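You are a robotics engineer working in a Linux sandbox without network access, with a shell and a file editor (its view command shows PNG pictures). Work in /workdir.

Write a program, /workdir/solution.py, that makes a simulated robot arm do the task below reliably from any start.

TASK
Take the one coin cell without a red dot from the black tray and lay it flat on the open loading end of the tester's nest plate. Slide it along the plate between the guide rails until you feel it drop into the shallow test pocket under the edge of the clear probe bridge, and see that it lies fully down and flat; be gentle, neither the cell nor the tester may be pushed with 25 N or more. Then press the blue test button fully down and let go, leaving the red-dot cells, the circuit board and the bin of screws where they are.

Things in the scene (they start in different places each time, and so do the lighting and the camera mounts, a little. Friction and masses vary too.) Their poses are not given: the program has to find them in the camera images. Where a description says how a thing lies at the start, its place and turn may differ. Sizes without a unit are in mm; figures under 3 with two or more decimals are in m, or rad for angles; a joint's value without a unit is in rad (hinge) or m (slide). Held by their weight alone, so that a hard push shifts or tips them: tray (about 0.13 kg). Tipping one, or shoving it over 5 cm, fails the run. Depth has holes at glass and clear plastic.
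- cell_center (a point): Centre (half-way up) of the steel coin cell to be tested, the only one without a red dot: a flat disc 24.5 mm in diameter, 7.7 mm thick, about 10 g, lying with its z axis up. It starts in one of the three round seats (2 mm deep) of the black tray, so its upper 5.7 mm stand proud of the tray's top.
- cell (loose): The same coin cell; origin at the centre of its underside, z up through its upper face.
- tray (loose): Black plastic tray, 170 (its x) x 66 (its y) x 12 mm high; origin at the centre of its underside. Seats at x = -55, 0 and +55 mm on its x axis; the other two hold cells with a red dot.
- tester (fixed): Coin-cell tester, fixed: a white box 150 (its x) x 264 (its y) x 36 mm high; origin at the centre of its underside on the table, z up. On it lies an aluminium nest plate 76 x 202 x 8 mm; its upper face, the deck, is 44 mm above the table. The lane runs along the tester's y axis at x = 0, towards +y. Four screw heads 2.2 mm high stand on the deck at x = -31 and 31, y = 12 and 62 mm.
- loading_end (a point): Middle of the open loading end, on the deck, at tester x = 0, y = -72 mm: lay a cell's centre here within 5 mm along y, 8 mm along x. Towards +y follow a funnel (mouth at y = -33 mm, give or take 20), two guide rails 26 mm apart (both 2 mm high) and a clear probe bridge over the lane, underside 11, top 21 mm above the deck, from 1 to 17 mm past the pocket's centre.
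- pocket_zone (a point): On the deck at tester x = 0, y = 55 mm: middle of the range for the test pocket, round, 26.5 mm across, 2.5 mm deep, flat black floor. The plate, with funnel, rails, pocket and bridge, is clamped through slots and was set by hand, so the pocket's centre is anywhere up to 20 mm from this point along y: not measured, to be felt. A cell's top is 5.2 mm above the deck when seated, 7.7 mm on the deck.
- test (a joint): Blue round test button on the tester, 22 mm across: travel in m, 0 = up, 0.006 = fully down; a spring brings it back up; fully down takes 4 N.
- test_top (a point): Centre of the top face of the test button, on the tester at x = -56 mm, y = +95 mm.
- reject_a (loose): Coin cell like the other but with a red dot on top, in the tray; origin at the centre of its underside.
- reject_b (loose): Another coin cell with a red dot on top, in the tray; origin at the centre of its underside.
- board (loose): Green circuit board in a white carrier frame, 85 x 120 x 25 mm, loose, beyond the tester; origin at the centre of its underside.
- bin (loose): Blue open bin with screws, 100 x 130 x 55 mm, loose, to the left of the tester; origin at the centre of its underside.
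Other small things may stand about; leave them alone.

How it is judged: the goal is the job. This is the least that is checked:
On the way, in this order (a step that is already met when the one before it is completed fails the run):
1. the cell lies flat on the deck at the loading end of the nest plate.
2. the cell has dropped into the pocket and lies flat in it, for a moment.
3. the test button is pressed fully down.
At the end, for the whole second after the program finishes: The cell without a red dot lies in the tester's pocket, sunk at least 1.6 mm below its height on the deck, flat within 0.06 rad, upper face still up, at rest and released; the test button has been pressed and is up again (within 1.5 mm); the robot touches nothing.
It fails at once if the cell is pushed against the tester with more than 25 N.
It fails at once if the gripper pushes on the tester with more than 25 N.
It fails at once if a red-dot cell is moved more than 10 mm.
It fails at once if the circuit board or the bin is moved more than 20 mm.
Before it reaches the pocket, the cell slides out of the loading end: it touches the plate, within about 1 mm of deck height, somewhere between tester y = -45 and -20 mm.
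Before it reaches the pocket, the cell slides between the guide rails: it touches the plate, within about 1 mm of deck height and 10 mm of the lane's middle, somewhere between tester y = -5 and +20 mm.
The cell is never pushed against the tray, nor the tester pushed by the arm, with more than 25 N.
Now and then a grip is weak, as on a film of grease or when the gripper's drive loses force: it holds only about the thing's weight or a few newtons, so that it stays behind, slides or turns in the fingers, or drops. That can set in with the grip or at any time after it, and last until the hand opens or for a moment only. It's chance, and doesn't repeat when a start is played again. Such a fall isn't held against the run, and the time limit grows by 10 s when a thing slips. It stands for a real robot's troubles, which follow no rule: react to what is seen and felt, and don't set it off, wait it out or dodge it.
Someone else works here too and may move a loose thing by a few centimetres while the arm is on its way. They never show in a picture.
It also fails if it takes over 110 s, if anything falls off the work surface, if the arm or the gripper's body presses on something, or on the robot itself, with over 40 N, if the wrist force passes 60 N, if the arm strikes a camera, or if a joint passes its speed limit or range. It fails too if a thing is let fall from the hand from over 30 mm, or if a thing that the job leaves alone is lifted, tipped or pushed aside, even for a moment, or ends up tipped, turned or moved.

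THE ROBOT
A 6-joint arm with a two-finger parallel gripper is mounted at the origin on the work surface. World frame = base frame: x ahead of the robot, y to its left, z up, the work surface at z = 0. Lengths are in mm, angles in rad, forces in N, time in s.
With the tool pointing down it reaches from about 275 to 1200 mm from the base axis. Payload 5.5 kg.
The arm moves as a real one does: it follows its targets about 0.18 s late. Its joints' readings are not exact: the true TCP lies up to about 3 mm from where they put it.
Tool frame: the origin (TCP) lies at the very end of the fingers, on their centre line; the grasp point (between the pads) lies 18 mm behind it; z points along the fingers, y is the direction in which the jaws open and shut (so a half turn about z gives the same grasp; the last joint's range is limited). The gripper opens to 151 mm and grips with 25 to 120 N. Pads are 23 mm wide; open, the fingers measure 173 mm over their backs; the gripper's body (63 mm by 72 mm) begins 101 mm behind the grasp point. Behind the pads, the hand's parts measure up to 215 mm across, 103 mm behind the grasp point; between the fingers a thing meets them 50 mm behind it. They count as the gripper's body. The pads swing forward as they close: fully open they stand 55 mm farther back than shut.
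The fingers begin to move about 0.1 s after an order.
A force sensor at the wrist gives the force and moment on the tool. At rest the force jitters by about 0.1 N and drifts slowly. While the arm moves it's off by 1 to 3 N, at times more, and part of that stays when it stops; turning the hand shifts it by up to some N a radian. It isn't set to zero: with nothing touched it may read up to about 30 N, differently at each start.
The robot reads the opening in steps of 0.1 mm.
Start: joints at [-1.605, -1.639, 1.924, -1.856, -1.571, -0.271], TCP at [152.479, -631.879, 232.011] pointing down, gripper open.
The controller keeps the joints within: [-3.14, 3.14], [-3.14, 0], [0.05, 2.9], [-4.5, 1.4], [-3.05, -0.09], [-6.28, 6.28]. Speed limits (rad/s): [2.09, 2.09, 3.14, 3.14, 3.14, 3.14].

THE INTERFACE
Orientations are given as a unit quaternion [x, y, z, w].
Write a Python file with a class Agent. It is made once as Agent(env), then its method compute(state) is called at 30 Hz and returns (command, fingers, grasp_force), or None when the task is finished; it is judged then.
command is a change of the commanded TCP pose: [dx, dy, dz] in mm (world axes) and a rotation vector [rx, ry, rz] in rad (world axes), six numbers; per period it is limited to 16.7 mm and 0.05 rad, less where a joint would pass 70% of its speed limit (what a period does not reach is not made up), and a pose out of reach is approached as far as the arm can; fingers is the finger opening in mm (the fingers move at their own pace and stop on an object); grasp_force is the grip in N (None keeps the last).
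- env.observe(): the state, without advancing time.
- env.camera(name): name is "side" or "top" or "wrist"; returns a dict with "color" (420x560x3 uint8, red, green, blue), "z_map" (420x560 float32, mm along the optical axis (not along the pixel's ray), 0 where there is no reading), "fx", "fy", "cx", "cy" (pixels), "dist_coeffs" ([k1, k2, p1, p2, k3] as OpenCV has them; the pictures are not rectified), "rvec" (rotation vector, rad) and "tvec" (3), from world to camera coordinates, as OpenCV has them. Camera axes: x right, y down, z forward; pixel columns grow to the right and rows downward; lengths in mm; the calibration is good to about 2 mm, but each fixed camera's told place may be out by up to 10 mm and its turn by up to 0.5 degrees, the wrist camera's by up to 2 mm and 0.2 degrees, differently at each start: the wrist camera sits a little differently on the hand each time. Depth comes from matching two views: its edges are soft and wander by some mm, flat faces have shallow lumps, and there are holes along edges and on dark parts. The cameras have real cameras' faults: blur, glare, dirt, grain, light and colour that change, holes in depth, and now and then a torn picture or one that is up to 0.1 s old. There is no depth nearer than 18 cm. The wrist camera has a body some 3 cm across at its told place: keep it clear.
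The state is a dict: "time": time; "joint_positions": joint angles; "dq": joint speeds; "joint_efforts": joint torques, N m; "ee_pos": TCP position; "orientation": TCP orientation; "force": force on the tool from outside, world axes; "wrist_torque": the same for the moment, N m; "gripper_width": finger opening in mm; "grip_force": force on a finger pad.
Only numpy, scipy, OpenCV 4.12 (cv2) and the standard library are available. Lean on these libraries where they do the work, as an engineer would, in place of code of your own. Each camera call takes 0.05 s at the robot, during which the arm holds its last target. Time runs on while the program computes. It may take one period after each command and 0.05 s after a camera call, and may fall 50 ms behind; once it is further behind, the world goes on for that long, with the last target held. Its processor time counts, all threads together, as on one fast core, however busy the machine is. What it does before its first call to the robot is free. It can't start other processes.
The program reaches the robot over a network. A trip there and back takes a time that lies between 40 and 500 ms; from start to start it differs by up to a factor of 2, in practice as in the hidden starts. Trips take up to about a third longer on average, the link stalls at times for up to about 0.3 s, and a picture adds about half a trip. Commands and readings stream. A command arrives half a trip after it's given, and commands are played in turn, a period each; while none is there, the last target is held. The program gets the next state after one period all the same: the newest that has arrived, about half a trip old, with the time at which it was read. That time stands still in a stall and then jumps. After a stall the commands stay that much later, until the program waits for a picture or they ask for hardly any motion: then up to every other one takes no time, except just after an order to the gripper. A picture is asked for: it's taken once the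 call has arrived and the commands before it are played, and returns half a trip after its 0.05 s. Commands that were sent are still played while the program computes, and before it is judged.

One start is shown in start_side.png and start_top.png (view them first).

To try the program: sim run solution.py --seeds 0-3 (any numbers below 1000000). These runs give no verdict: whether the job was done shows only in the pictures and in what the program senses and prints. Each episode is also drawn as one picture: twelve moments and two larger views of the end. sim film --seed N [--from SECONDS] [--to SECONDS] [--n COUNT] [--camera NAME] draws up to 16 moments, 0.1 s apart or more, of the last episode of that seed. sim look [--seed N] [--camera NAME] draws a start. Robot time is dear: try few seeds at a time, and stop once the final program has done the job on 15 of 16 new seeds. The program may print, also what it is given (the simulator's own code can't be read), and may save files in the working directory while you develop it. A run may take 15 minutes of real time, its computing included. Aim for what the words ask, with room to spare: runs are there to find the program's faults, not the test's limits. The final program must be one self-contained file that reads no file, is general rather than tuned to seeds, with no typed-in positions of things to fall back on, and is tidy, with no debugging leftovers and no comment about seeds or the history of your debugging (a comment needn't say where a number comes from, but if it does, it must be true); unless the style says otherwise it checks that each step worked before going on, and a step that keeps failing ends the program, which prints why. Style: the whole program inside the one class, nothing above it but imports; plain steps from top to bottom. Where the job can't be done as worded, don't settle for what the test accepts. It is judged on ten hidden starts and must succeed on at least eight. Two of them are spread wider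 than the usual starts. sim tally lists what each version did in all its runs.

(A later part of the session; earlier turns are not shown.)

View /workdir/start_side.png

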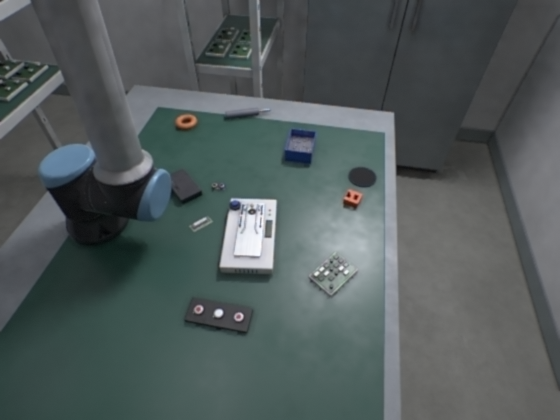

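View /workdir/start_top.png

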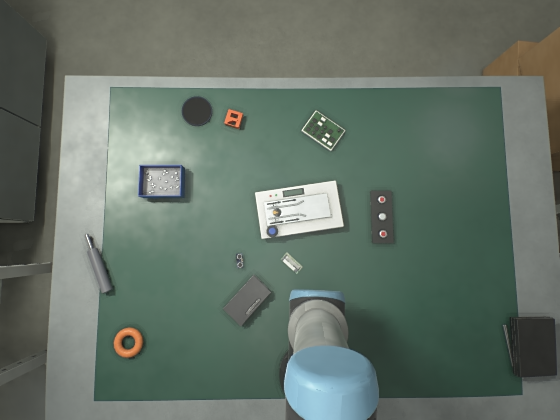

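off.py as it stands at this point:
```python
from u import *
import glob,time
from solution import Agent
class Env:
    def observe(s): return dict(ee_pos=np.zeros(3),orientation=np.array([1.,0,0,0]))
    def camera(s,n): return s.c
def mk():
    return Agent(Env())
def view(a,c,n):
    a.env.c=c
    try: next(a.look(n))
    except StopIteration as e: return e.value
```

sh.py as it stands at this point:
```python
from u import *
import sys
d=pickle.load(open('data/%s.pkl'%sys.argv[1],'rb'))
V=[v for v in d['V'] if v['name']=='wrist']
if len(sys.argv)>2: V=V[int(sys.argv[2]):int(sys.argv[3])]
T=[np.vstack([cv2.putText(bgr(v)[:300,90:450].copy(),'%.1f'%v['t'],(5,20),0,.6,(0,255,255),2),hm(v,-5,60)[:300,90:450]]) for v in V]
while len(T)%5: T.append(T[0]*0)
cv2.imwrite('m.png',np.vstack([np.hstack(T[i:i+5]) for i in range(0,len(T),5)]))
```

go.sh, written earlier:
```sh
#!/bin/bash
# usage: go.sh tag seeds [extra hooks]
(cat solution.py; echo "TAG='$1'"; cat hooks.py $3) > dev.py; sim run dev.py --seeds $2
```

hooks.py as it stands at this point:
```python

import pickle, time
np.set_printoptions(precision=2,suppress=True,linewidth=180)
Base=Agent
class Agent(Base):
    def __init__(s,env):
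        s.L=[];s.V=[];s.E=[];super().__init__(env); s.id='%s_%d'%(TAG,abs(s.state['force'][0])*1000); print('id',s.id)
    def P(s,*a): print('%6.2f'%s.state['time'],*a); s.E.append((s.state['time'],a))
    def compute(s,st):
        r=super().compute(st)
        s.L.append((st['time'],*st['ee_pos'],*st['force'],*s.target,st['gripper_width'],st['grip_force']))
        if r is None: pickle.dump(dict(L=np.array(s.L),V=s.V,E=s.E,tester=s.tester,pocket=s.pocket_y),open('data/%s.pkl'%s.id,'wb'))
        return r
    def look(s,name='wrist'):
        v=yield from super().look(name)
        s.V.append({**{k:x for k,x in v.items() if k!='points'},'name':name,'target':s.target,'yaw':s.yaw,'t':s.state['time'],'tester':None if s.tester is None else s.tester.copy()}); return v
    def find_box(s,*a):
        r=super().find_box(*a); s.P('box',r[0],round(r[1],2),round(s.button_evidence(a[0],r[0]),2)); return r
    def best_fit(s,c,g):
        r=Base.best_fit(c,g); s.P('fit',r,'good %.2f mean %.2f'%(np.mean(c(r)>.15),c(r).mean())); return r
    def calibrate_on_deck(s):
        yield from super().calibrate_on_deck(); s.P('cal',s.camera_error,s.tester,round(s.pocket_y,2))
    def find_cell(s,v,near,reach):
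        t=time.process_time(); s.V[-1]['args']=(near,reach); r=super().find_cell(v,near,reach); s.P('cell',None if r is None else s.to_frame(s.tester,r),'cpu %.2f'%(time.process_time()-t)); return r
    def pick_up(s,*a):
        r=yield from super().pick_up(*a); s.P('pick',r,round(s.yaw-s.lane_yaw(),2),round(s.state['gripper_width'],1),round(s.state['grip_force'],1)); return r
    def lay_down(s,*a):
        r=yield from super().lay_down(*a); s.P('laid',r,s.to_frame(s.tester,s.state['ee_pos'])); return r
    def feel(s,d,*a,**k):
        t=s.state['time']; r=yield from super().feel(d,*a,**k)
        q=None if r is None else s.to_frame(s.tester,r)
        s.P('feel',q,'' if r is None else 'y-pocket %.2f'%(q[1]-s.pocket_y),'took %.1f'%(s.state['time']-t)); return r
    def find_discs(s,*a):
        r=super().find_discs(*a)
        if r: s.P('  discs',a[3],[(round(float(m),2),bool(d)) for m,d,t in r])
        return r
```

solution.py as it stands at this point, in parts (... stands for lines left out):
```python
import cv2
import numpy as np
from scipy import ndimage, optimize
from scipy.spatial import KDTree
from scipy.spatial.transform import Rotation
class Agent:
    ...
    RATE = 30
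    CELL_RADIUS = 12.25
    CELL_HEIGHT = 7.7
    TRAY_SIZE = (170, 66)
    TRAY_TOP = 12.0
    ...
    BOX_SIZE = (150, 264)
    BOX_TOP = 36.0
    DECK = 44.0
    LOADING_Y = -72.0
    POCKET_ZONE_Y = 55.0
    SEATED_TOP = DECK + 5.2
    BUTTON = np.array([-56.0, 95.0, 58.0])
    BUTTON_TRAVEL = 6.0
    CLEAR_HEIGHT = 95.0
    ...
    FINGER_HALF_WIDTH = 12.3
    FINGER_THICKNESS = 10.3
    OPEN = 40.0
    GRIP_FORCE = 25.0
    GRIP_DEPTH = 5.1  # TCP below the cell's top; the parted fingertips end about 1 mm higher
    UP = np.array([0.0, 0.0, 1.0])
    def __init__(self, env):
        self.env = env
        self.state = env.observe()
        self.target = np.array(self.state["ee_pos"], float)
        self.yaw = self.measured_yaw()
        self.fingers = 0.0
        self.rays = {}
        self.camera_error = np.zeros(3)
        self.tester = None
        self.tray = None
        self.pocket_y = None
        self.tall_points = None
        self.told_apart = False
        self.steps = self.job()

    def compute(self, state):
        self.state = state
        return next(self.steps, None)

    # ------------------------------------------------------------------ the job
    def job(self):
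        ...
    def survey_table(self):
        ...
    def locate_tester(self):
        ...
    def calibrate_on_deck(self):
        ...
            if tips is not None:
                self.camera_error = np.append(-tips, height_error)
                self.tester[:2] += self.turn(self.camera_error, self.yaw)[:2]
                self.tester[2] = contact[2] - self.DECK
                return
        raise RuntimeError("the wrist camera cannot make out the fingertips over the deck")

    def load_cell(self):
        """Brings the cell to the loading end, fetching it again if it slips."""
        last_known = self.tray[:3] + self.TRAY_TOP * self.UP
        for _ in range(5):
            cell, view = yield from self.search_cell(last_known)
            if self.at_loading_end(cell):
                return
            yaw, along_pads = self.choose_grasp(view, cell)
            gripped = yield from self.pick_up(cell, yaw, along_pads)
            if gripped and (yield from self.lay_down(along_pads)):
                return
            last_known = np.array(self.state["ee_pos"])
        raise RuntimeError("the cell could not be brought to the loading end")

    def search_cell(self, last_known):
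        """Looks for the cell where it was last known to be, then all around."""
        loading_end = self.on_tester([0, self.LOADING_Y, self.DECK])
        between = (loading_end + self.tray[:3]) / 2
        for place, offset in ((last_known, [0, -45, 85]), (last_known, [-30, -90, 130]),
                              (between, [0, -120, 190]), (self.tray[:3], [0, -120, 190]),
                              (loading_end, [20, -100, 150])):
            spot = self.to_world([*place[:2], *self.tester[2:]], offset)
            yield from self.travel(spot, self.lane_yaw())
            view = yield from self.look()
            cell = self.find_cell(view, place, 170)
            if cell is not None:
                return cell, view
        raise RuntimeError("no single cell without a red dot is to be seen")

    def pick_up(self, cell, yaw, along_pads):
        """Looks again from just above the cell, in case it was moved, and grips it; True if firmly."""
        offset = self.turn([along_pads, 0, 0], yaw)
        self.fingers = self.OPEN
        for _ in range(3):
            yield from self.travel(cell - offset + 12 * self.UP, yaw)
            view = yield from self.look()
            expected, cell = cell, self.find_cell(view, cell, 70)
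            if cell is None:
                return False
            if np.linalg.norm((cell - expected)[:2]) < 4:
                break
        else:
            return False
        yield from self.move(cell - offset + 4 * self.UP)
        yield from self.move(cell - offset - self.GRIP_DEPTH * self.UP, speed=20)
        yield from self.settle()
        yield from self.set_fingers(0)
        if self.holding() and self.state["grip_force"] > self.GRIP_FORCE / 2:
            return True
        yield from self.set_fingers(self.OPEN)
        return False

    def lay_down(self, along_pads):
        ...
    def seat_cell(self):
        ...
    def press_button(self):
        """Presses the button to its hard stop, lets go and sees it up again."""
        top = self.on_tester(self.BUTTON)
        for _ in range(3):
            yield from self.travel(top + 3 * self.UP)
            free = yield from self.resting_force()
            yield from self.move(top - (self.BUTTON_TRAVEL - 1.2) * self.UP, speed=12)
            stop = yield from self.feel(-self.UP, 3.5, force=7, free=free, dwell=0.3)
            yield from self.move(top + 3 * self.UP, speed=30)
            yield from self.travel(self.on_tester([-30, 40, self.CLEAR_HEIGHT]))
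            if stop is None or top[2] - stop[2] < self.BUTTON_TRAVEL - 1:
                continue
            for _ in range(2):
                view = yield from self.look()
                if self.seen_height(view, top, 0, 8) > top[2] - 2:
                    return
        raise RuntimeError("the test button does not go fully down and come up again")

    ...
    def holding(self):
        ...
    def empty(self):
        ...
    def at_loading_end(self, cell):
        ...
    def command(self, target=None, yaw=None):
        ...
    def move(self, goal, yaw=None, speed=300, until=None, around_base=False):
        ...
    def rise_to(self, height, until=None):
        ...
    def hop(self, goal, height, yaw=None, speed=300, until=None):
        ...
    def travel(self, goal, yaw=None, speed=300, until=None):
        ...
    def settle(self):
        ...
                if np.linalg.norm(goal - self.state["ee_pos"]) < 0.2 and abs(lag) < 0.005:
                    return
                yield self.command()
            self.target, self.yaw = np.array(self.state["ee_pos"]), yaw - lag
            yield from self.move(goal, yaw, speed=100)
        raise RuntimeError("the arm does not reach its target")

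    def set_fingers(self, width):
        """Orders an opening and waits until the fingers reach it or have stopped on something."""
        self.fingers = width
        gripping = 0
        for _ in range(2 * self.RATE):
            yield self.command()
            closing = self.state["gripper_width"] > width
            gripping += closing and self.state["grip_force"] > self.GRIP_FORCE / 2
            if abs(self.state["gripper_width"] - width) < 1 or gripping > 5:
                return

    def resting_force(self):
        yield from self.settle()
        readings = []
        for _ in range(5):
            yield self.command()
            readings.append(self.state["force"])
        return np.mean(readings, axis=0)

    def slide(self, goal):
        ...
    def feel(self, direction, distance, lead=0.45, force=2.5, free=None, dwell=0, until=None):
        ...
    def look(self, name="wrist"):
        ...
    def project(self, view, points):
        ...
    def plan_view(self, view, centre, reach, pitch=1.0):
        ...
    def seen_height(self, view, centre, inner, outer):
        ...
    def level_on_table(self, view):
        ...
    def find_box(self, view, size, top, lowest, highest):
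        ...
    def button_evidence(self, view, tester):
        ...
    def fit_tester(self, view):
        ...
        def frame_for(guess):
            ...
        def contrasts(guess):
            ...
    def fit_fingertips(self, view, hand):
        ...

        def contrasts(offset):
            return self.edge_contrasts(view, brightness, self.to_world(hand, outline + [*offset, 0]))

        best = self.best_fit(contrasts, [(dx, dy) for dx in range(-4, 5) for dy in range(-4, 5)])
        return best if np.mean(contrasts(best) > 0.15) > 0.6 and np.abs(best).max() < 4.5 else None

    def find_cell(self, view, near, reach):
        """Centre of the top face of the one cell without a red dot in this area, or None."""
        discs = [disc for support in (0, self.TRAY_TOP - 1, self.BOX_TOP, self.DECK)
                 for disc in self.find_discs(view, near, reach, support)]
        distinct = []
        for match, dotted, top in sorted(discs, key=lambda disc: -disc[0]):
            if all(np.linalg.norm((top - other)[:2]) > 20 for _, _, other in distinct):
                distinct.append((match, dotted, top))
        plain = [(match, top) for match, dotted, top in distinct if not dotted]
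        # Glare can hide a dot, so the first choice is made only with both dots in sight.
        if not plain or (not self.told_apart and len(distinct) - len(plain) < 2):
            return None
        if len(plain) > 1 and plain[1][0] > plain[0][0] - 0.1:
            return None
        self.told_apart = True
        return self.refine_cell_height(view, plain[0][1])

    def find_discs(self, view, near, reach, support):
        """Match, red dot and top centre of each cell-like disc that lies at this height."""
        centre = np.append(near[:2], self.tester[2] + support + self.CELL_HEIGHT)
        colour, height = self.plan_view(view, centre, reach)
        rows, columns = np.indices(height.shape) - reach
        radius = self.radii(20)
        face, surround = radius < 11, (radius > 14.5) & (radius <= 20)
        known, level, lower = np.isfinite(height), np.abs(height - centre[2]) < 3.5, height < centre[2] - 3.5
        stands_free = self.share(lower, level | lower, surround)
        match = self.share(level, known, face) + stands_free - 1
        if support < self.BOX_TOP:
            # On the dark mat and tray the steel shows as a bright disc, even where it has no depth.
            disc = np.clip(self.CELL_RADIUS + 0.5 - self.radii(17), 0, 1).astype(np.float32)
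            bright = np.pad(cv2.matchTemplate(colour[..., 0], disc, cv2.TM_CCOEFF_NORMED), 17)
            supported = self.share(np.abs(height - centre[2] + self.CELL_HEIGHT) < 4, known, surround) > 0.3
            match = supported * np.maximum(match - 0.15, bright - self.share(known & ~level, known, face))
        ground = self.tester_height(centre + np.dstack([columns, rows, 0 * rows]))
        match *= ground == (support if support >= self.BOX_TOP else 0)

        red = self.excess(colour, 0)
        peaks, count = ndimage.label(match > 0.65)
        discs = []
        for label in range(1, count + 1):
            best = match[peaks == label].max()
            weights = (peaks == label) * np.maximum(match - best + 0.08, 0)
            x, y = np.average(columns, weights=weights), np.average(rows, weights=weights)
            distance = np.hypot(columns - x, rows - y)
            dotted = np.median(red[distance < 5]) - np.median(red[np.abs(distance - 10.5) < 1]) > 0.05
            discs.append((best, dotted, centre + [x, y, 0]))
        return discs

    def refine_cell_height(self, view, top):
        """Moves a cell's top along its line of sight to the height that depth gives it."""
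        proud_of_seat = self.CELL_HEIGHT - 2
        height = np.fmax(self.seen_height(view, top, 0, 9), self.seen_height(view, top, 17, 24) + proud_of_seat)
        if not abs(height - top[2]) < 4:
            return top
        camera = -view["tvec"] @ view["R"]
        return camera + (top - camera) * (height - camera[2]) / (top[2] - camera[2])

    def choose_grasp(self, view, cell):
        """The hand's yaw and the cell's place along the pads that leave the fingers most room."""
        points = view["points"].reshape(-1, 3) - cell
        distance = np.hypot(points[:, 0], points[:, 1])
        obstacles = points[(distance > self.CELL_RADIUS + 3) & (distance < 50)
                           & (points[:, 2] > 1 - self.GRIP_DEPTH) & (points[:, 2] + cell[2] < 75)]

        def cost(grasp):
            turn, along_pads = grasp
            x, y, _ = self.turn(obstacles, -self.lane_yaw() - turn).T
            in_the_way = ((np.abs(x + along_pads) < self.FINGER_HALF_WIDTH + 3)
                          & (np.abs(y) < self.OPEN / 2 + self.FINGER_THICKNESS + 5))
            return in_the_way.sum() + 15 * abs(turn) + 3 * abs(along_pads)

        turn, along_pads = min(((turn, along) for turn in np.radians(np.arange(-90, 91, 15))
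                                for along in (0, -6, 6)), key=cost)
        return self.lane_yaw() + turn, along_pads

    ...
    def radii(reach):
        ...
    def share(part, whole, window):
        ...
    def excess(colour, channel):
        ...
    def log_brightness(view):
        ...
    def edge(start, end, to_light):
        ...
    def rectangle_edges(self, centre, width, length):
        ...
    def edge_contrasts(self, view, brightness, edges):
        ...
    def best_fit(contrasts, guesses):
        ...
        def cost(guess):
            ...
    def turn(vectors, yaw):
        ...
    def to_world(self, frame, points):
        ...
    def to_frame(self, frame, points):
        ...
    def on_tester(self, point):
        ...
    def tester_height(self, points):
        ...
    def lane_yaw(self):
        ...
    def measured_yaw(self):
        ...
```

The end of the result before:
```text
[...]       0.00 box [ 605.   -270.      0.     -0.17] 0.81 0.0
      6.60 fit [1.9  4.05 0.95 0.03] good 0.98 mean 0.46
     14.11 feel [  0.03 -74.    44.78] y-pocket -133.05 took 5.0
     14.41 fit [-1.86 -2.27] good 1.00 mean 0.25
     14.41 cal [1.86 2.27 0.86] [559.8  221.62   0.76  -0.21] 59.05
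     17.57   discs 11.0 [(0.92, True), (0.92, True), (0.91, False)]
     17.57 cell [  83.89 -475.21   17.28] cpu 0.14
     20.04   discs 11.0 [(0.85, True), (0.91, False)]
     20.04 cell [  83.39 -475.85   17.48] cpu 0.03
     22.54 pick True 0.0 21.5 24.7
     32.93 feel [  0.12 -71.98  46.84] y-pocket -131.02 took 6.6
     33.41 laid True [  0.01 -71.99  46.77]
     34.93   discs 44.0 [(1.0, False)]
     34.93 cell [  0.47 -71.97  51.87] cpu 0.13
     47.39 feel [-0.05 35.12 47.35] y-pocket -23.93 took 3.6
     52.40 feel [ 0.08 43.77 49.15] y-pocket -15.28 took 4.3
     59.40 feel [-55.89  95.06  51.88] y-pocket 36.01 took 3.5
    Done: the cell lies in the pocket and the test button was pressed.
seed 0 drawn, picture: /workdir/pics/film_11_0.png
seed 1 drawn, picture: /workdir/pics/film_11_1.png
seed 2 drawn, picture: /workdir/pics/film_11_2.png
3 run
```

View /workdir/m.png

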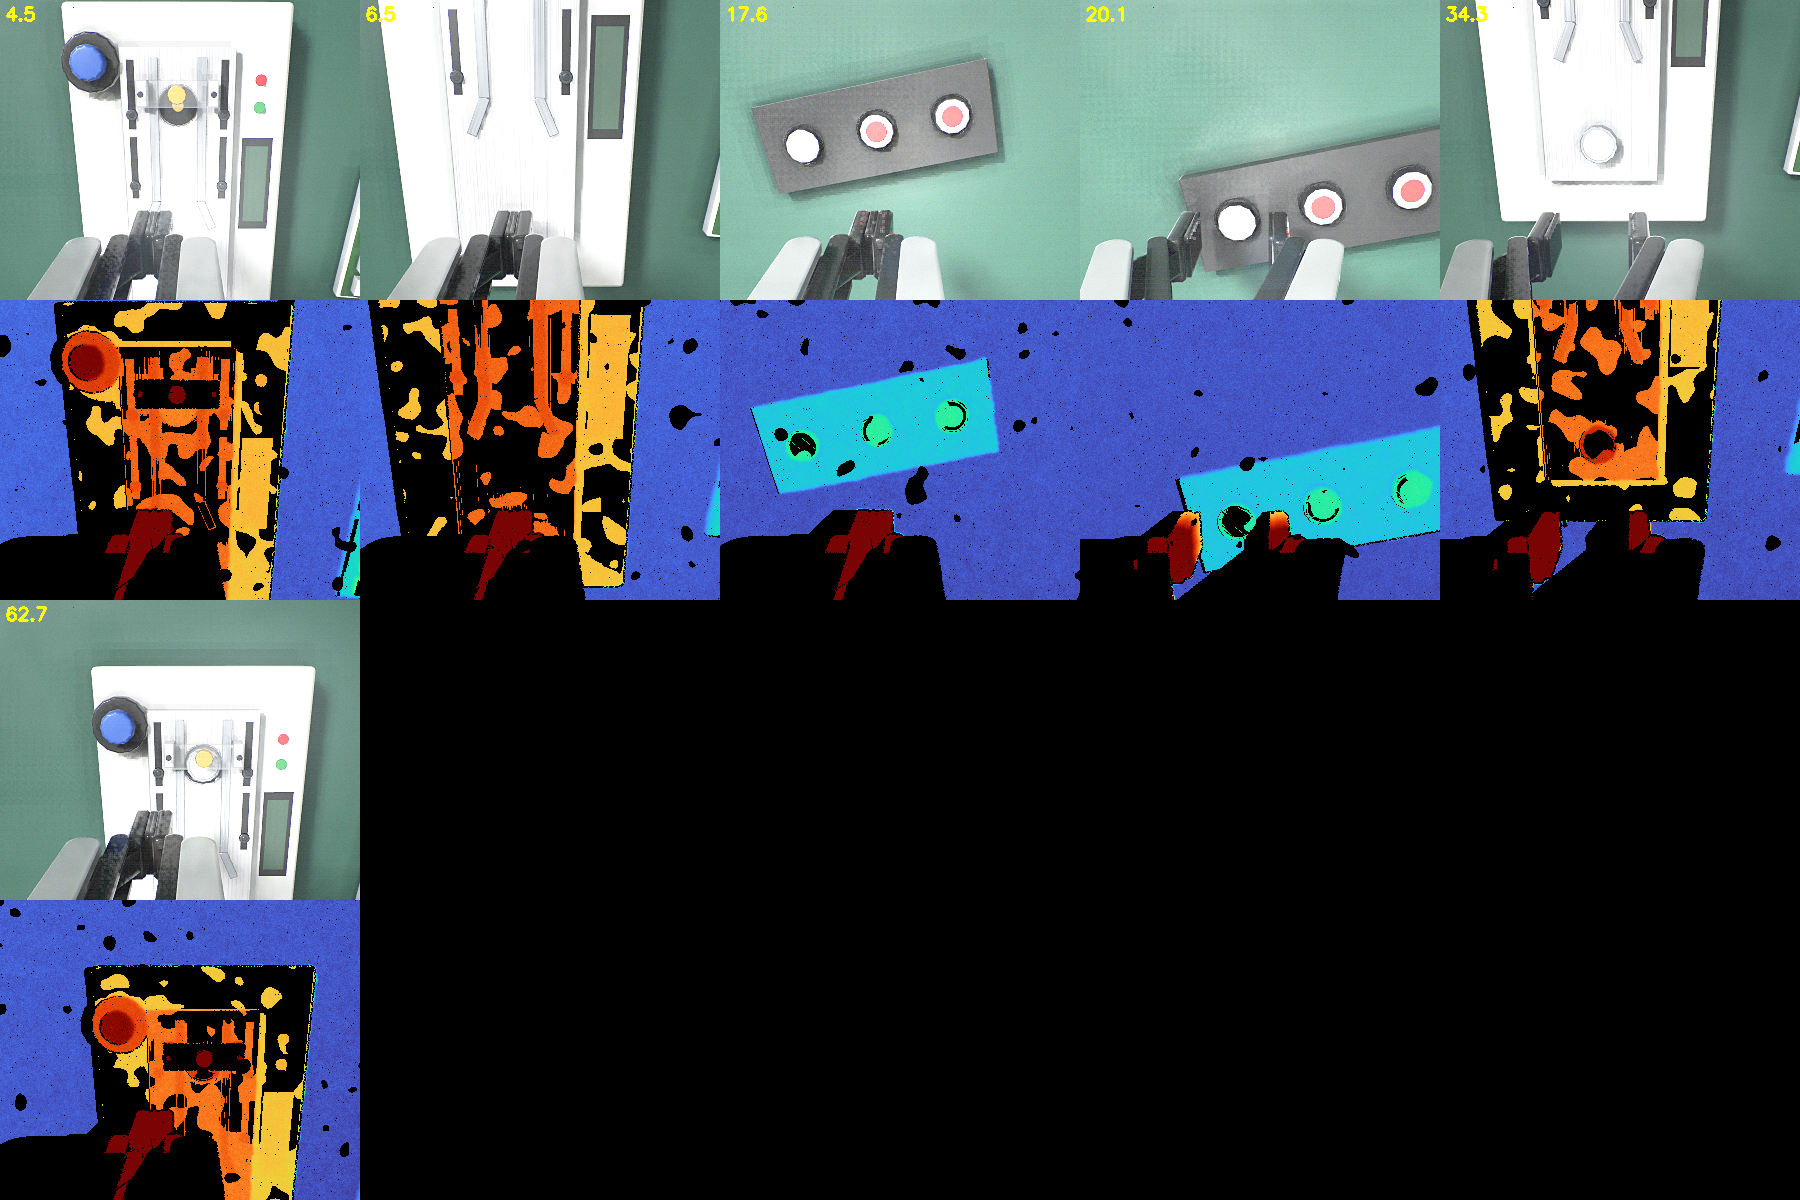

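```bash
cd /workdir; cat >> off.py <<'E'
def replay(fn):
    d=pickle.load(open(fn,'rb'))
    for c in d['V']:
        if 'args' in c:
            a=mk();a.tester=d['tester'];a.pocket_y=d['pocket'];a.told_apart=True
            yield a,view(a,c,'wrist'),c['args']
E
python3 - <<'E'
from off import *
for a,v,(near,reach) in replay('data/b_583.pkl'):
    print(v['t'],[(m,dd,a.project(v,t),t-near) for m,dd,t in a.find_discs(v,near,reach,11)])
E
python3 sh.py b_583 2 7
```

View /workdir/m.png

```text
16.6333 [(np.float32(0.90371007), np.True_, array([[325.93, 177.92]]), array([ 62.15, -19.32,   7.43])), (np.float32(0.8910604), np.False_, array([[257.02, 151.54]]), array([  8.25, -10.94,   7.43])), (np.float32(0.8658918), np.True_, array([[184.91, 123.29]]), array([-45.64,  -2.14,   7.43]))]
18.8 [(np.float32(0.8064598), np.False_, array([[323.44, 246.93]]), array([52.75, -6.  ,  1.09])), (np.float32(0.8927639), np.False_, array([[244.52, 221.03]]), array([0.15, 0.62, 1.09])), (np.float32(0.84821427), np.True_, array([[160.35, 190.56]]), array([-53.49,   9.13,   1.09]))]
20.8167 [(np.float32(0.9034195), np.True_, array([[318.84, 161.49]]), array([ 53.9 ,  -8.37, -11.05])), (np.float32(0.89841884), np.False_, array([[248.7 , 133.92]]), array([ -0.07,   0.29, -11.05])), (np.float32(0.87742555), np.True_, array([[176.86, 105.8 ]]), array([-52.79,   8.65, -11.05]))]
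23.0333 [(np.float32(0.8939542), np.False_, array([[244.25, 220.86]]), array([-0.04,  0.62,  0.93])), (np.float32(0.84727526), np.True_, array([[160.13, 190.32]]), array([-53.67,   9.2 ,   0.93]))]
35.9417 []
```

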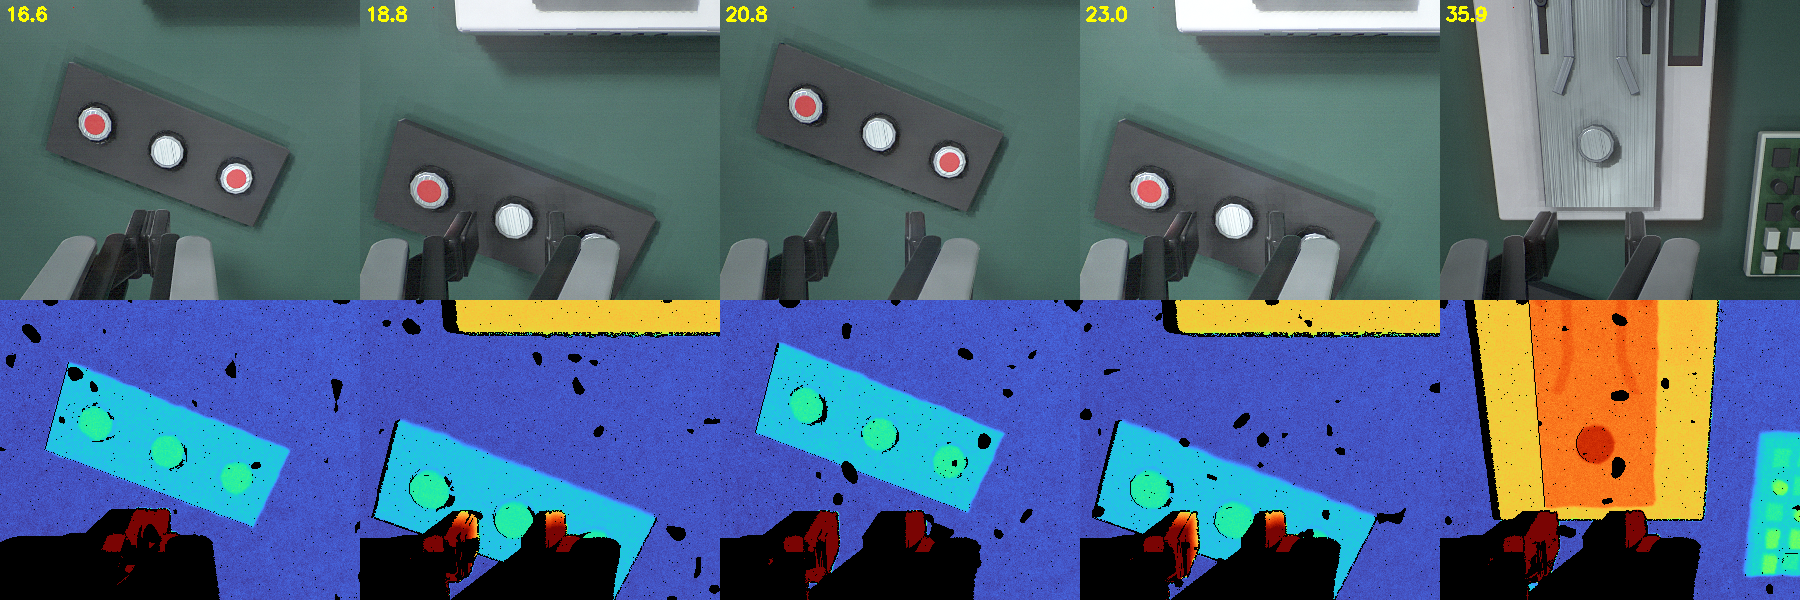

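```bash
cd /workdir; cat > ed.py <<'E'
s=open('solution.py').read()
def rep(a,b):
    global s
    assert s.count(a)==1,a
    s=s.replace(a,b)
def block(start,end,new):
    global s
    i=s.index(start);j=s.index(end,i); s=s[:i]+new+s[j:]
def save(): open('solution.py','w').write(s)
E
python3 - <<'E'
from ed import *
rep("        self.told_apart = False\n","")
rep("[0, -45, 85]","[0, -60, 85]"); rep("[-30, -90, 130]","[-30, -110, 150]")
block("    def pick_up","        yield from self.move(cell - offset + 4",'''    def pick_up(self, cell, yaw, along_pads):
        """Sees from just above that the cell is still there and grips it; True if it is held firmly."""
        offset = self.turn([along_pads, 0, 0], yaw)
        self.fingers = self.OPEN
        yield from self.travel(cell - offset + 12 * self.UP, yaw)
        view = yield from self.look()
        cell = self.confirm_cell(view, cell)
        if cell is None:
            return False
''')
block("    def find_cell","    def find_discs",'''    def find_cell(self, view, near, reach):
        """Centre of the top face of the one cell without a red dot in this area, or None."""
        fingertip = self.target + self.turn([self.FINGER_HALF_WIDTH, 0, 0], self.yaw)
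        last_free_row = self.project(view, fingertip)[0, 1] - 15
        discs = [(match, dotted, top) for match, dotted, top in self.find_discs(view, near, reach)
                 if self.project(view, top)[0, 1] < last_free_row]
        plain = [(match, top) for match, dotted, top in discs if not dotted]
        if not plain or (len(plain) > 1 and plain[1][0] > plain[0][0] - 0.1):
            return None
        cell = plain[0][1]
        # Glare can hide a dot, so a cell on the tray is chosen only with both dots in sight.
        on_tray = self.TRAY_TOP < cell[2] - self.tester[2] < self.BOX_TOP
        return None if on_tray and len(discs) - len(plain) < 2 else cell

    def confirm_cell(self, view, expected):
        """The cell's top centre from close by; None if it is not where it was expected."""
        for _, dotted, top in self.find_discs(view, expected, 30):
            if not dotted and np.linalg.norm(top - expected) < 5:
                return top
        return None

    def find_discs(self, view, near, reach):
        """Match, red dot and top centre of the cells on mat, tray and tester, best match first."""
        discs = [disc for support in (0, self.TRAY_TOP - 1, self.BOX_TOP, self.DECK)
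                 for disc in self.discs_lying_at(view, near, reach, support)]
        distinct = []
        for match, dotted, top in sorted(discs, key=lambda disc: -disc[0]):
            if all(np.linalg.norm((top - other)[:2]) > 20 for _, _, other in distinct):
                distinct.append((match, dotted, self.refine_cell_height(view, top)))
        return distinct

@@''')
rep('''@@    def find_discs(self, view, near, reach, support):
        """Match, red dot and top centre of each cell-like disc that lies at this height."""''','''    def discs_lying_at(self, view, near, reach, support):
        """Match, red dot and top centre of each cell-like disc on a surface of this height."""''')
rep("< 1]) > 0.05","< 1]) > 0.035")
save()
h=open('hooks.py').read().replace("'  discs',a[3],","'  discs',").replace("bool(d))","bool(d),round(t[2]))")
h+='''    def confirm_cell(s,v,e):
        s.V[-1]['args']=(e,30); r=super().confirm_cell(v,e); s.P('confirm',None if r is None else r-e); return r
'''
open('hooks.py','w').write(h)
E
cat > h3.py <<'E'
B2=Agent
class Agent(B2):
    done=0; n=0
    def compute(s,st):
        r=super().compute(st)
        if r is not None and s.pocket_y and not s.done and st['grip_force']>15:
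            q=s.to_frame(s.tester,s.target)
            if q[1]>DROPY and q[2]>DROPZ: s.done=1; s.n=8; s.P('INJECT',q)
        if s.n>0: s.n-=1; return r[0],28,r[2]
        return r
E
(echo "DROPY=-280;DROPZ=50"; cat h3.py)>h4.py; ./go.sh c 3 h4.py; (echo "DROPY=-135;DROPZ=50"; cat h3.py)>h4.py; ./go.sh c 4 h4.py
```

```text
seed 3: ran (72.86 s, 0.63 s of it while the program computed)
  peaks (forces smoothed over 0.04 s; joint_speed as a share of its limit): {'wrist_N': 10.73, 'joint_speed': 0.35}
  printed:
    id c_2130
      0.00 box [585.   170.     0.     0.03] 0.93 1.44
      0.00 box [ 465.   -195.      0.      0.03] 0.84 0.0
      4.73 fit [ -0.01 -16.42   1.52  -0.72] good 0.94 mean 0.55
     14.89 feel [  0.04 -74.    42.79] y-pocket -112.58 took 7.6
     15.23 fit [ 0.04 -1.83] good 0.88 mean 0.27
     15.23 cal [-0.04  1.83 -1.1 ] [584.61 183.55   0.73   0.03] 38.58
     18.11   discs [(0.93, True, 19), (0.91, False, 19), (0.9, True, 19)]
     18.11 cell [ -75.26 -365.68   18.04] cpu 0.13
     20.59   discs [(0.91, False, 18)]
     20.59 confirm [-0.32  1.3  -0.3 ]
     23.32 pick True 0.0 21.5 24.7
     24.60 INJECT [ -53.73 -279.97   59.  ]
     25.95 laid False [ -32.88 -199.29   61.94]
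     27.29   discs [(0.91, False, 8)]
     27.29 cell None cpu 0.12
     29.35   discs [(0.93, False, 9), (0.67, True, 18)]
     29.35 cell [ -49.75 -280.14    7.96] cpu 0.12
     31.99   discs [(0.91, False, 8)]
     31.99 confirm [-0.43 -0.25 -0.37]
     34.73 pick True 0.0 21.5 24.7
     43.51 feel [  0.13 -72.02  46.92] y-pocket -110.60 took 6.4
     44.06 laid True [  0.01 -72.    46.84]
     56.18 feel [ 0.02 15.1  47.42] y-pocket -23.48 took 3.6
     61.35 feel [ 0.12 23.28 49.19] y-pocket -15.30 took 4.4
     68.67 feel [-55.88  95.03  51.94] y-pocket 56.45 took 3.6
    Done: the cell lies in the pocket and the test button was pressed.
seed 3 drawn, picture: /workdir/pics/film_12_3.png
1 run
seed 4: ran (69.65 s, 0.61 s of it while the program computed)
  peaks (forces smoothed over 0.04 s; joint_speed as a share of its limit): {'wrist_N': 10.57, 'joint_speed': 0.37}
  printed:
    id c_5445
      0.00 box [610.   140.     0.    -0.24] 0.92 1.66
      0.00 box [470.   -75.     0.     0.38] 0.82 0.0
      4.54 fit [ 1.66  4.24  0.91 -1.11] good 1.00 mean 0.63
     11.59 feel [  0.03 -74.    45.37] y-pocket -133.24 took 4.4
     11.89 fit [-0.23 -1.7 ] good 1.00 mean 0.40
     11.89 cal [0.23 1.7  1.55] [620.81 143.86   0.73  -0.22] 59.24
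     14.03   discs [(0.92, True, 19), (0.91, False, 19), (0.91, True, 19)]
     14.03 cell [-136.6  -277.6    18.02] cpu 0.13
     16.33   discs [(0.86, False, 19)]
     16.33 confirm [-0.37  0.64 -0.12]
     18.97 pick True 0.0 21.5 24.6
     20.68 INJECT [ -41.9  -134.66   59.  ]
     22.06 laid False [ -6.17 -81.25  61.95]
     23.42   discs [(0.82, False, 8), (0.66, False, 19)]
     23.42 cell None cpu 0.12
     25.52   discs [(0.91, True, 19), (0.91, False, 9)]
     25.52 cell [ -33.01 -156.71    7.99] cpu 0.12
     28.20   discs [(0.81, False, 8)]
     28.20 confirm [ 0.69 -0.59 -0.38]
     31.01 pick True -0.26 21.5 24.7
     39.04 feel [  0.13 -72.    46.93] y-pocket -131.24 took 6.6
     39.58 laid True [  0.01 -72.    46.87]
     52.66 feel [-0.03 35.34 47.37] y-pocket -23.90 took 3.5
     57.98 feel [ 0.08 43.95 49.17] y-pocket -15.29 took 4.6
     65.49 feel [-55.88  95.04  51.9 ] y-pocket 35.80 took 3.9
    Done: the cell lies in the pocket and the test button was pressed.
seed 4 drawn, picture: /workdir/pics/film_13_4.png
1 run
```

```bash
cd /workdir; python3 sh.py c_5445 3 8; cp m.png m1.png; python3 sh.py c_2130 3 8; python3 -c "
import cv2,numpy as np;cv2.imwrite('m.png',np.vstack([cv2.imread('m1.png'),cv2.imread('m.png')]))"; python3 - <<'E'
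from off import *
for a,v,(near,reach) in replay('data/c_5445.pkl'):
    print(v['t'],[(m,dd,a.project(v,t)) for m,dd,t in a.find_discs(v,near,reach)])
E
```

View /workdir/m.png

```text
14.025 [(np.float32(0.91913515), np.True_, array([[324.61,  62.38]])), (np.float32(0.9147571), np.False_, array([[201.81, 155.56]])), (np.float32(0.9089219), np.True_, array([[260.66, 110.91]]))]
16.3333 [(np.float32(0.8561176), np.False_, array([[245.04, 218.26]]))]
23.4167 [(np.float32(0.8219398), np.False_, array([[220.51, 205.71]])), (np.float32(0.65994155), np.False_, array([[214.7 , 271.86]]))]
25.525 [(np.float32(0.909087), np.True_, array([[243.33, 191.38]])), (np.float32(0.9053672), np.False_, array([[259.91, 130.36]]))]
28.2 [(np.float32(0.81398326), np.False_, array([[247.28, 219.21]]))]
```

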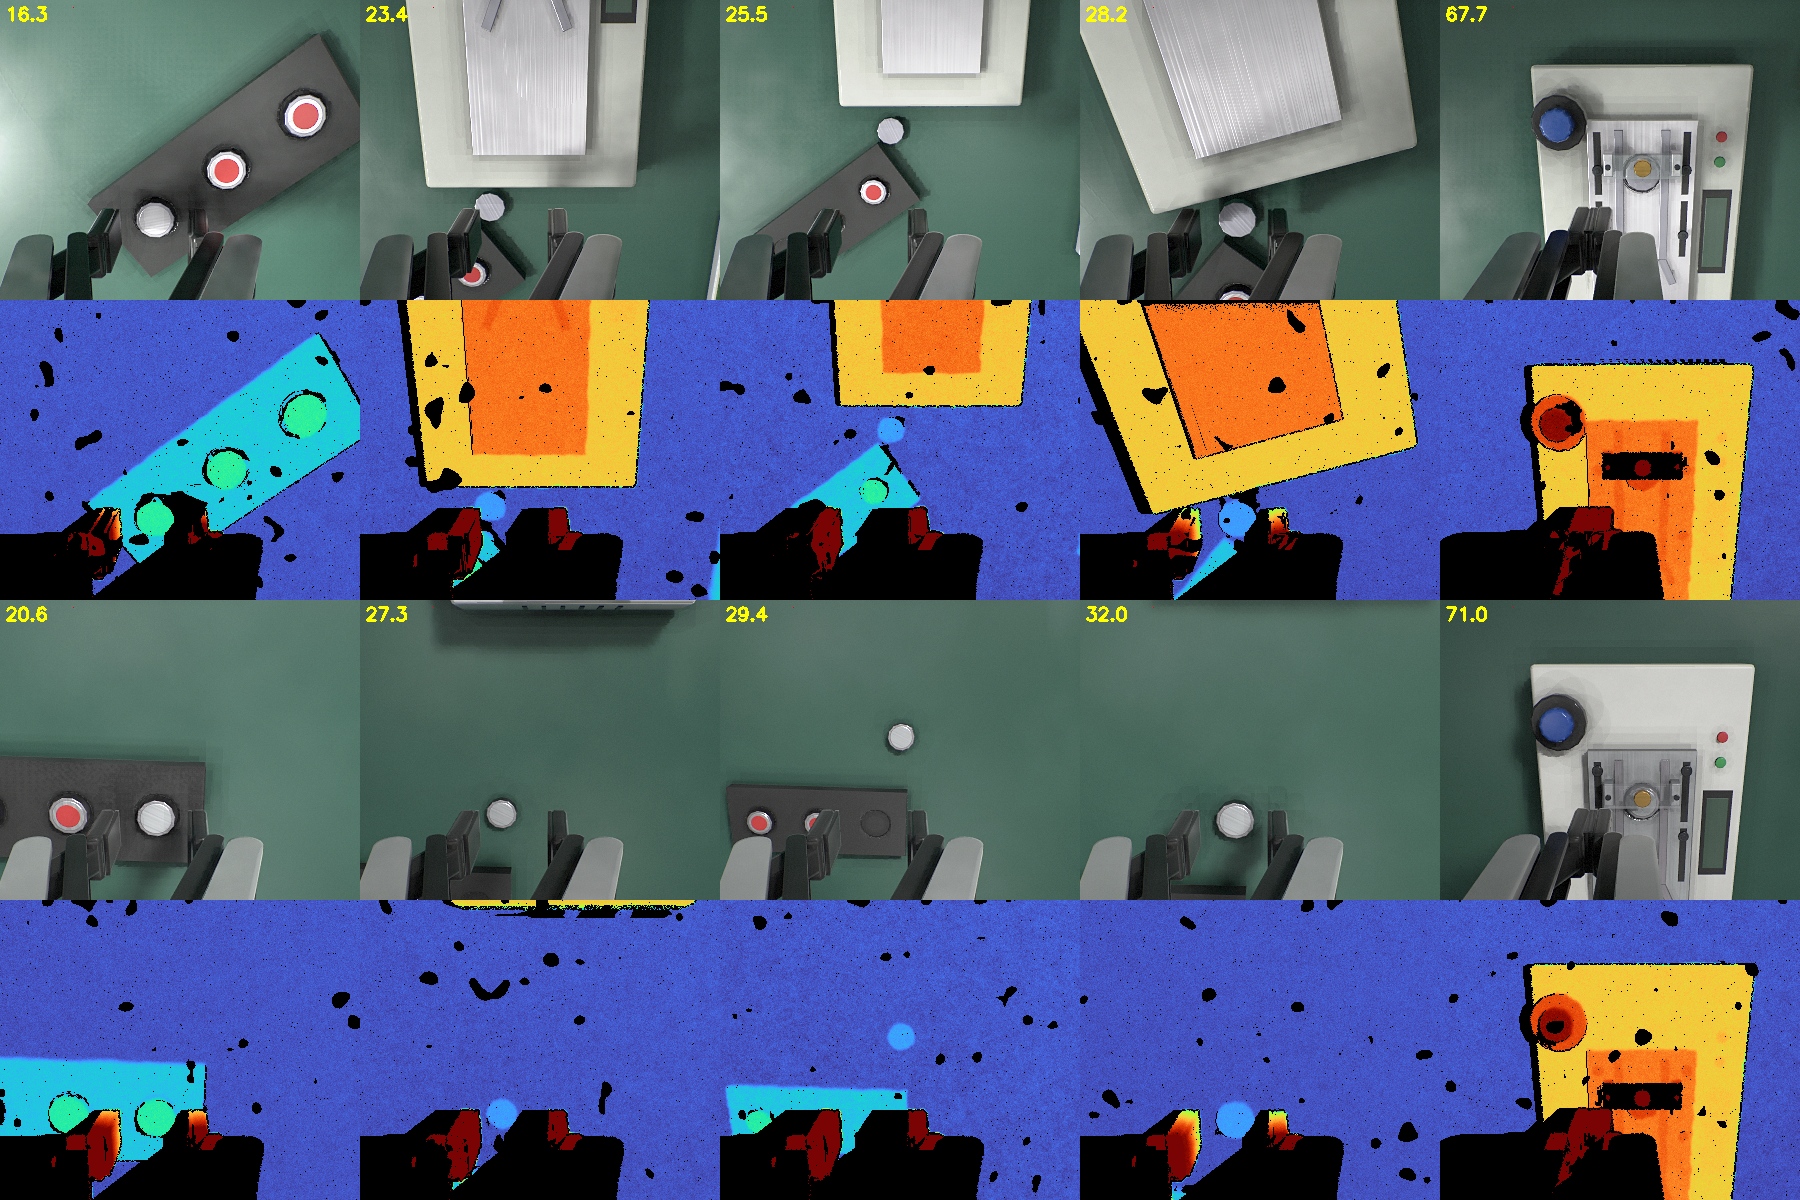

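```bash
cd /workdir; python3 - <<'E'
from ed import *
rep("        self.tall_points = None\n","        self.tall_points = None\n        self.last_known = None\n")
rep("""        self.state = state
        return next""","""        self.state = state
        if self.holding() and state["grip_force"] > 1:
            self.last_known = np.array(state["ee_pos"])
        return next""")
block("    def load_cell","            yield from self.travel(spot, self.lane_yaw())",'''    def load_cell(self):
        """Brings the cell to the loading end, fetching it again if it slips."""
        self.last_known = self.tray[:3] + self.TRAY_TOP * self.UP
        for _ in range(5):
            cell, view = yield from self.search_cell()
            if self.at_loading_end(cell):
                return
            yaw, along_pads = self.choose_grasp(view, cell)
            gripped = yield from self.pick_up(cell, yaw, along_pads)
            if gripped and (yield from self.lay_down(along_pads)):
                return
        raise RuntimeError("the cell could not be brought to the loading end")

    def search_cell(self):
        """Looks for the cell where it was last known to be, then all around."""
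        loading_end = self.on_tester([0, self.LOADING_Y, self.DECK])
        between = (loading_end + self.tray[:3]) / 2
        for place, offset in ((self.last_known, [0, -60, 85]), (self.last_known, [-30, -110, 150]),
                              (between, [0, -110, 190]), (self.tray[:3], [0, -140, 190]),
                              (loading_end, [20, -100, 150])):
            spot = place + self.turn(offset, self.tester[3])
''')
block("    def set_fingers","    def resting_force",'''    def set_fingers(self, width):
        """Orders an opening and waits until the fingers reach it or have stopped on something."""
        self.fingers = width
        first = last = self.state["gripper_width"]
        moved_at = self.state["time"]
        for _ in range(2 * self.RATE):
            yield self.command()
            opening, now = self.state["gripper_width"], self.state["time"]
            if abs(opening - last) > 0.3:
                last, moved_at = opening, now
            if abs(opening - width) < 1 or (opening < first - 10 and width == 0 and now - moved_at > 0.15):
                return

''')
block("    def choose_grasp","        def cost(grasp)",'''    def choose_grasp(self, view, cell):
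        """The hand's yaw and the cell's place along the pads that leave the fingers most room."""
        # The tester is added from its known shape, as glare can blank its depth.
        ground = cell + np.mgrid[-50:51, -50:51, 0:1].reshape(3, -1).T
        ground[:, 2] = self.tester[2] + self.tester_height(ground)
        seen = view["points"][view["points"][..., 2] < self.target[2] - 10]
        points = np.vstack([seen, ground]) - cell
        distance = np.hypot(points[:, 0], points[:, 1])
        obstacles = points[(distance > self.CELL_RADIUS + 3) & (distance < 50) & (points[:, 2] > -3.5)]

''')
rep("self.seen_height(view, top, 0, 8)","self.seen_height(view, top, 0, 9)")
save()
E
(echo "DROPY=-100;DROPZ=50"; cat h3.py)>h4.py; ./go.sh d 6 h4.py; (echo "DROPY=-900;DROPZ=14"; cat h3.py)>h4.py; ./go.sh d 8 h4.py;(echo "DROPY=-120;DROPZ=50"; cat h3.py)>h4.py; ./go.sh d 0 h4.py
```

```text
seed 6: ran (78.18 s, 0.7 s of it while the program computed)
  peaks (forces smoothed over 0.04 s; joint_speed as a share of its limit): {'wrist_N': 11.73, 'joint_speed': 0.39}
  printed:
    id d_2188
      0.00 box [495.  225.    0.   -0.1] 0.91 1.6
      0.00 box [ 540.   -190.      0.      0.52] 0.8 0.0
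      6.85 fit [ 2.13 18.99  0.56 -0.33] good 0.97 mean 0.49
     18.82 feel [  0.04 -74.    41.71] y-pocket -148.00 took 9.1
     19.15 fit [-0.2  -2.57] good 1.00 mean 0.28
     19.15 cal [ 0.2   2.57 -1.96] [499.63 232.61   0.81  -0.07] 73.99
     22.19   discs [(0.92, True, 19), (0.91, False, 19), (0.89, True, 19)]
     22.19 cell [  71.13 -412.89   18.05] cpu 0.14
     24.75   discs [(0.85, False, 18)]
     24.75 confirm [-0.27  0.52 -0.47]
     27.57 pick True 0.0 21.5 24.7
     30.27 INJECT [  5.69 -99.34  59.  ]
     31.75 laid False [  0.01 -72.01  61.45]
     33.39   discs [(1.0, False, 45)]
     33.39 cell [   6.38 -116.79   44.24] cpu 0.12
     35.67   discs [(1.0, False, 45)]
     35.67 confirm [-0.46  0.51 -0.54]
     38.58 pick True 0.0 21.5 24.7
     46.15 feel [  0.12 -72.    46.94] y-pocket -145.99 took 6.6
     46.69 laid True [  0.02 -72.    46.86]
     61.24 feel [-0.   50.88 47.37] y-pocket -23.11 took 4.0
     66.58 feel [ 0.1  58.72 49.13] y-pocket -15.28 took 4.6
     73.95 feel [-55.88  95.05  51.89] y-pocket 21.06 took 3.8
    Done: the cell lies in the pocket and the test button was pressed.
seed 6 drawn, picture: /workdir/pics/film_14_6.png
1 run
seed 8: ran (70.86 s, 0.63 s of it while the program computed)
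  peaks (forces smoothed over 0.04 s; joint_speed as a share of its limit): {'wrist_N': 10.24, 'joint_speed': 0.36}
  printed:
    id d_152
      0.00 box [595.   265.     0.     0.17] 0.9 1.73
      0.00 box [ 435.   -260.      0.     -0.45] 0.82 0.0
      6.47 fit [-2.19 14.78  1.01 -0.62] good 0.99 mean 0.61
     15.39 feel [  0.04 -74.    43.17] y-pocket -143.78 took 6.6
     15.72 fit [-0.71 -1.34] good 1.00 mean 0.37
     15.72 cal [ 0.71  1.34 -0.5 ] [593.22 271.27   0.7    0.14] 69.78
     19.28   discs [(0.91, False, 18), (0.9, True, 19), (0.88, True, 19)]
     19.28 cell [-270.52 -467.17   17.67] cpu 0.13
     21.82   discs [(0.85, False, 19)]
     21.82 confirm [-0.75  0.19  0.21]
     24.15 pick True 0.0 21.5 24.7
     24.18 INJECT [-271.23 -466.87   14.77]
     25.27 laid False [-271.2  -466.92   57.42]
     26.68   discs [(0.92, True, 19), (0.91, False, 19), (0.89, True, 19)]
     26.68 cell [-270.16 -467.29   18.13] cpu 0.12
     28.83   discs [(0.86, False, 19)]
     28.83 confirm [-0.44  0.5  -0.2 ]
     31.23 pick True 0.0 21.5 24.6
     41.58 feel [  0.13 -72.    47.07] y-pocket -141.78 took 5.9
     42.01 laid True [  0.01 -72.    47.  ]
     55.39 feel [ 0.03 46.03 47.41] y-pocket -23.75 took 3.4
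     60.38 feel [ 0.14 54.49 49.18] y-pocket -15.29 took 4.3
     66.97 feel [-55.88  95.03  51.93] y-pocket 25.25 took 3.1
    Done: the cell lies in the pocket and the test button was pressed.
seed 8 drawn, picture: /workdir/pics/film_15_8.png
1 run
seed 0: ran (72.03 s, 0.63 s of it while the program computed)
  peaks (forces smoothed over 0.04 s; joint_speed as a share of its limit): {'wrist_N': 11.0, 'joint_speed': 0.35}
  printed:
    id d_2421
      0.00 box [580.    90.     0.    -0.24] 0.93 0.85
      0.00 box [ 585.   -250.      0.     -0.03] 0.79 0.0
      4.47 fit [-0.12 12.5   1.73 -0.51] good 1.00 mean 0.39
     14.72 feel [  0.04 -74.    42.64] y-pocket -141.50 took 7.5
     15.06 fit [-1.24 -2.4 ] good 1.00 mean 0.39
     15.06 cal [ 1.24  2.4  -1.04] [577.2   89.64   0.75  -0.25] 67.5
     17.57   discs [(0.93, False, 19), (0.93, True, 19), (0.9, True, 19)]
     17.57 cell [  33.39 -335.3    17.98] cpu 0.13
     20.10   discs [(0.89, False, 18)]
     20.10 confirm [-0.18  0.02 -0.26]
     22.88 pick True 0.0 21.5 24.7
     24.82 INJECT [   5.62 -116.54   59.  ]
     26.58 laid False [  0.02 -72.01  58.41]
     28.42   discs [(0.99, False, 45)]
     28.42 cell [   8.47 -118.87   44.5 ] cpu 0.12
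     30.82   discs [(1.0, False, 44)]
     30.82 confirm [-0.31  0.26 -0.82]
     33.57 pick True 0.0 21.5 24.7
     40.99 feel [  0.09 -72.01  46.94] y-pocket -139.50 took 6.4
     41.52 laid True [  0.02 -72.    46.88]
     55.25 feel [ 0.04 43.9  47.41] y-pocket -23.60 took 3.7
     60.47 feel [ 0.14 52.22 49.15] y-pocket -15.28 took 4.5
     67.89 feel [-55.88  95.04  51.94] y-pocket 27.54 took 3.8
    Done: the cell lies in the pocket and the test button was pressed.
seed 0 drawn, picture: /workdir/pics/film_16_0.png
1 run
```

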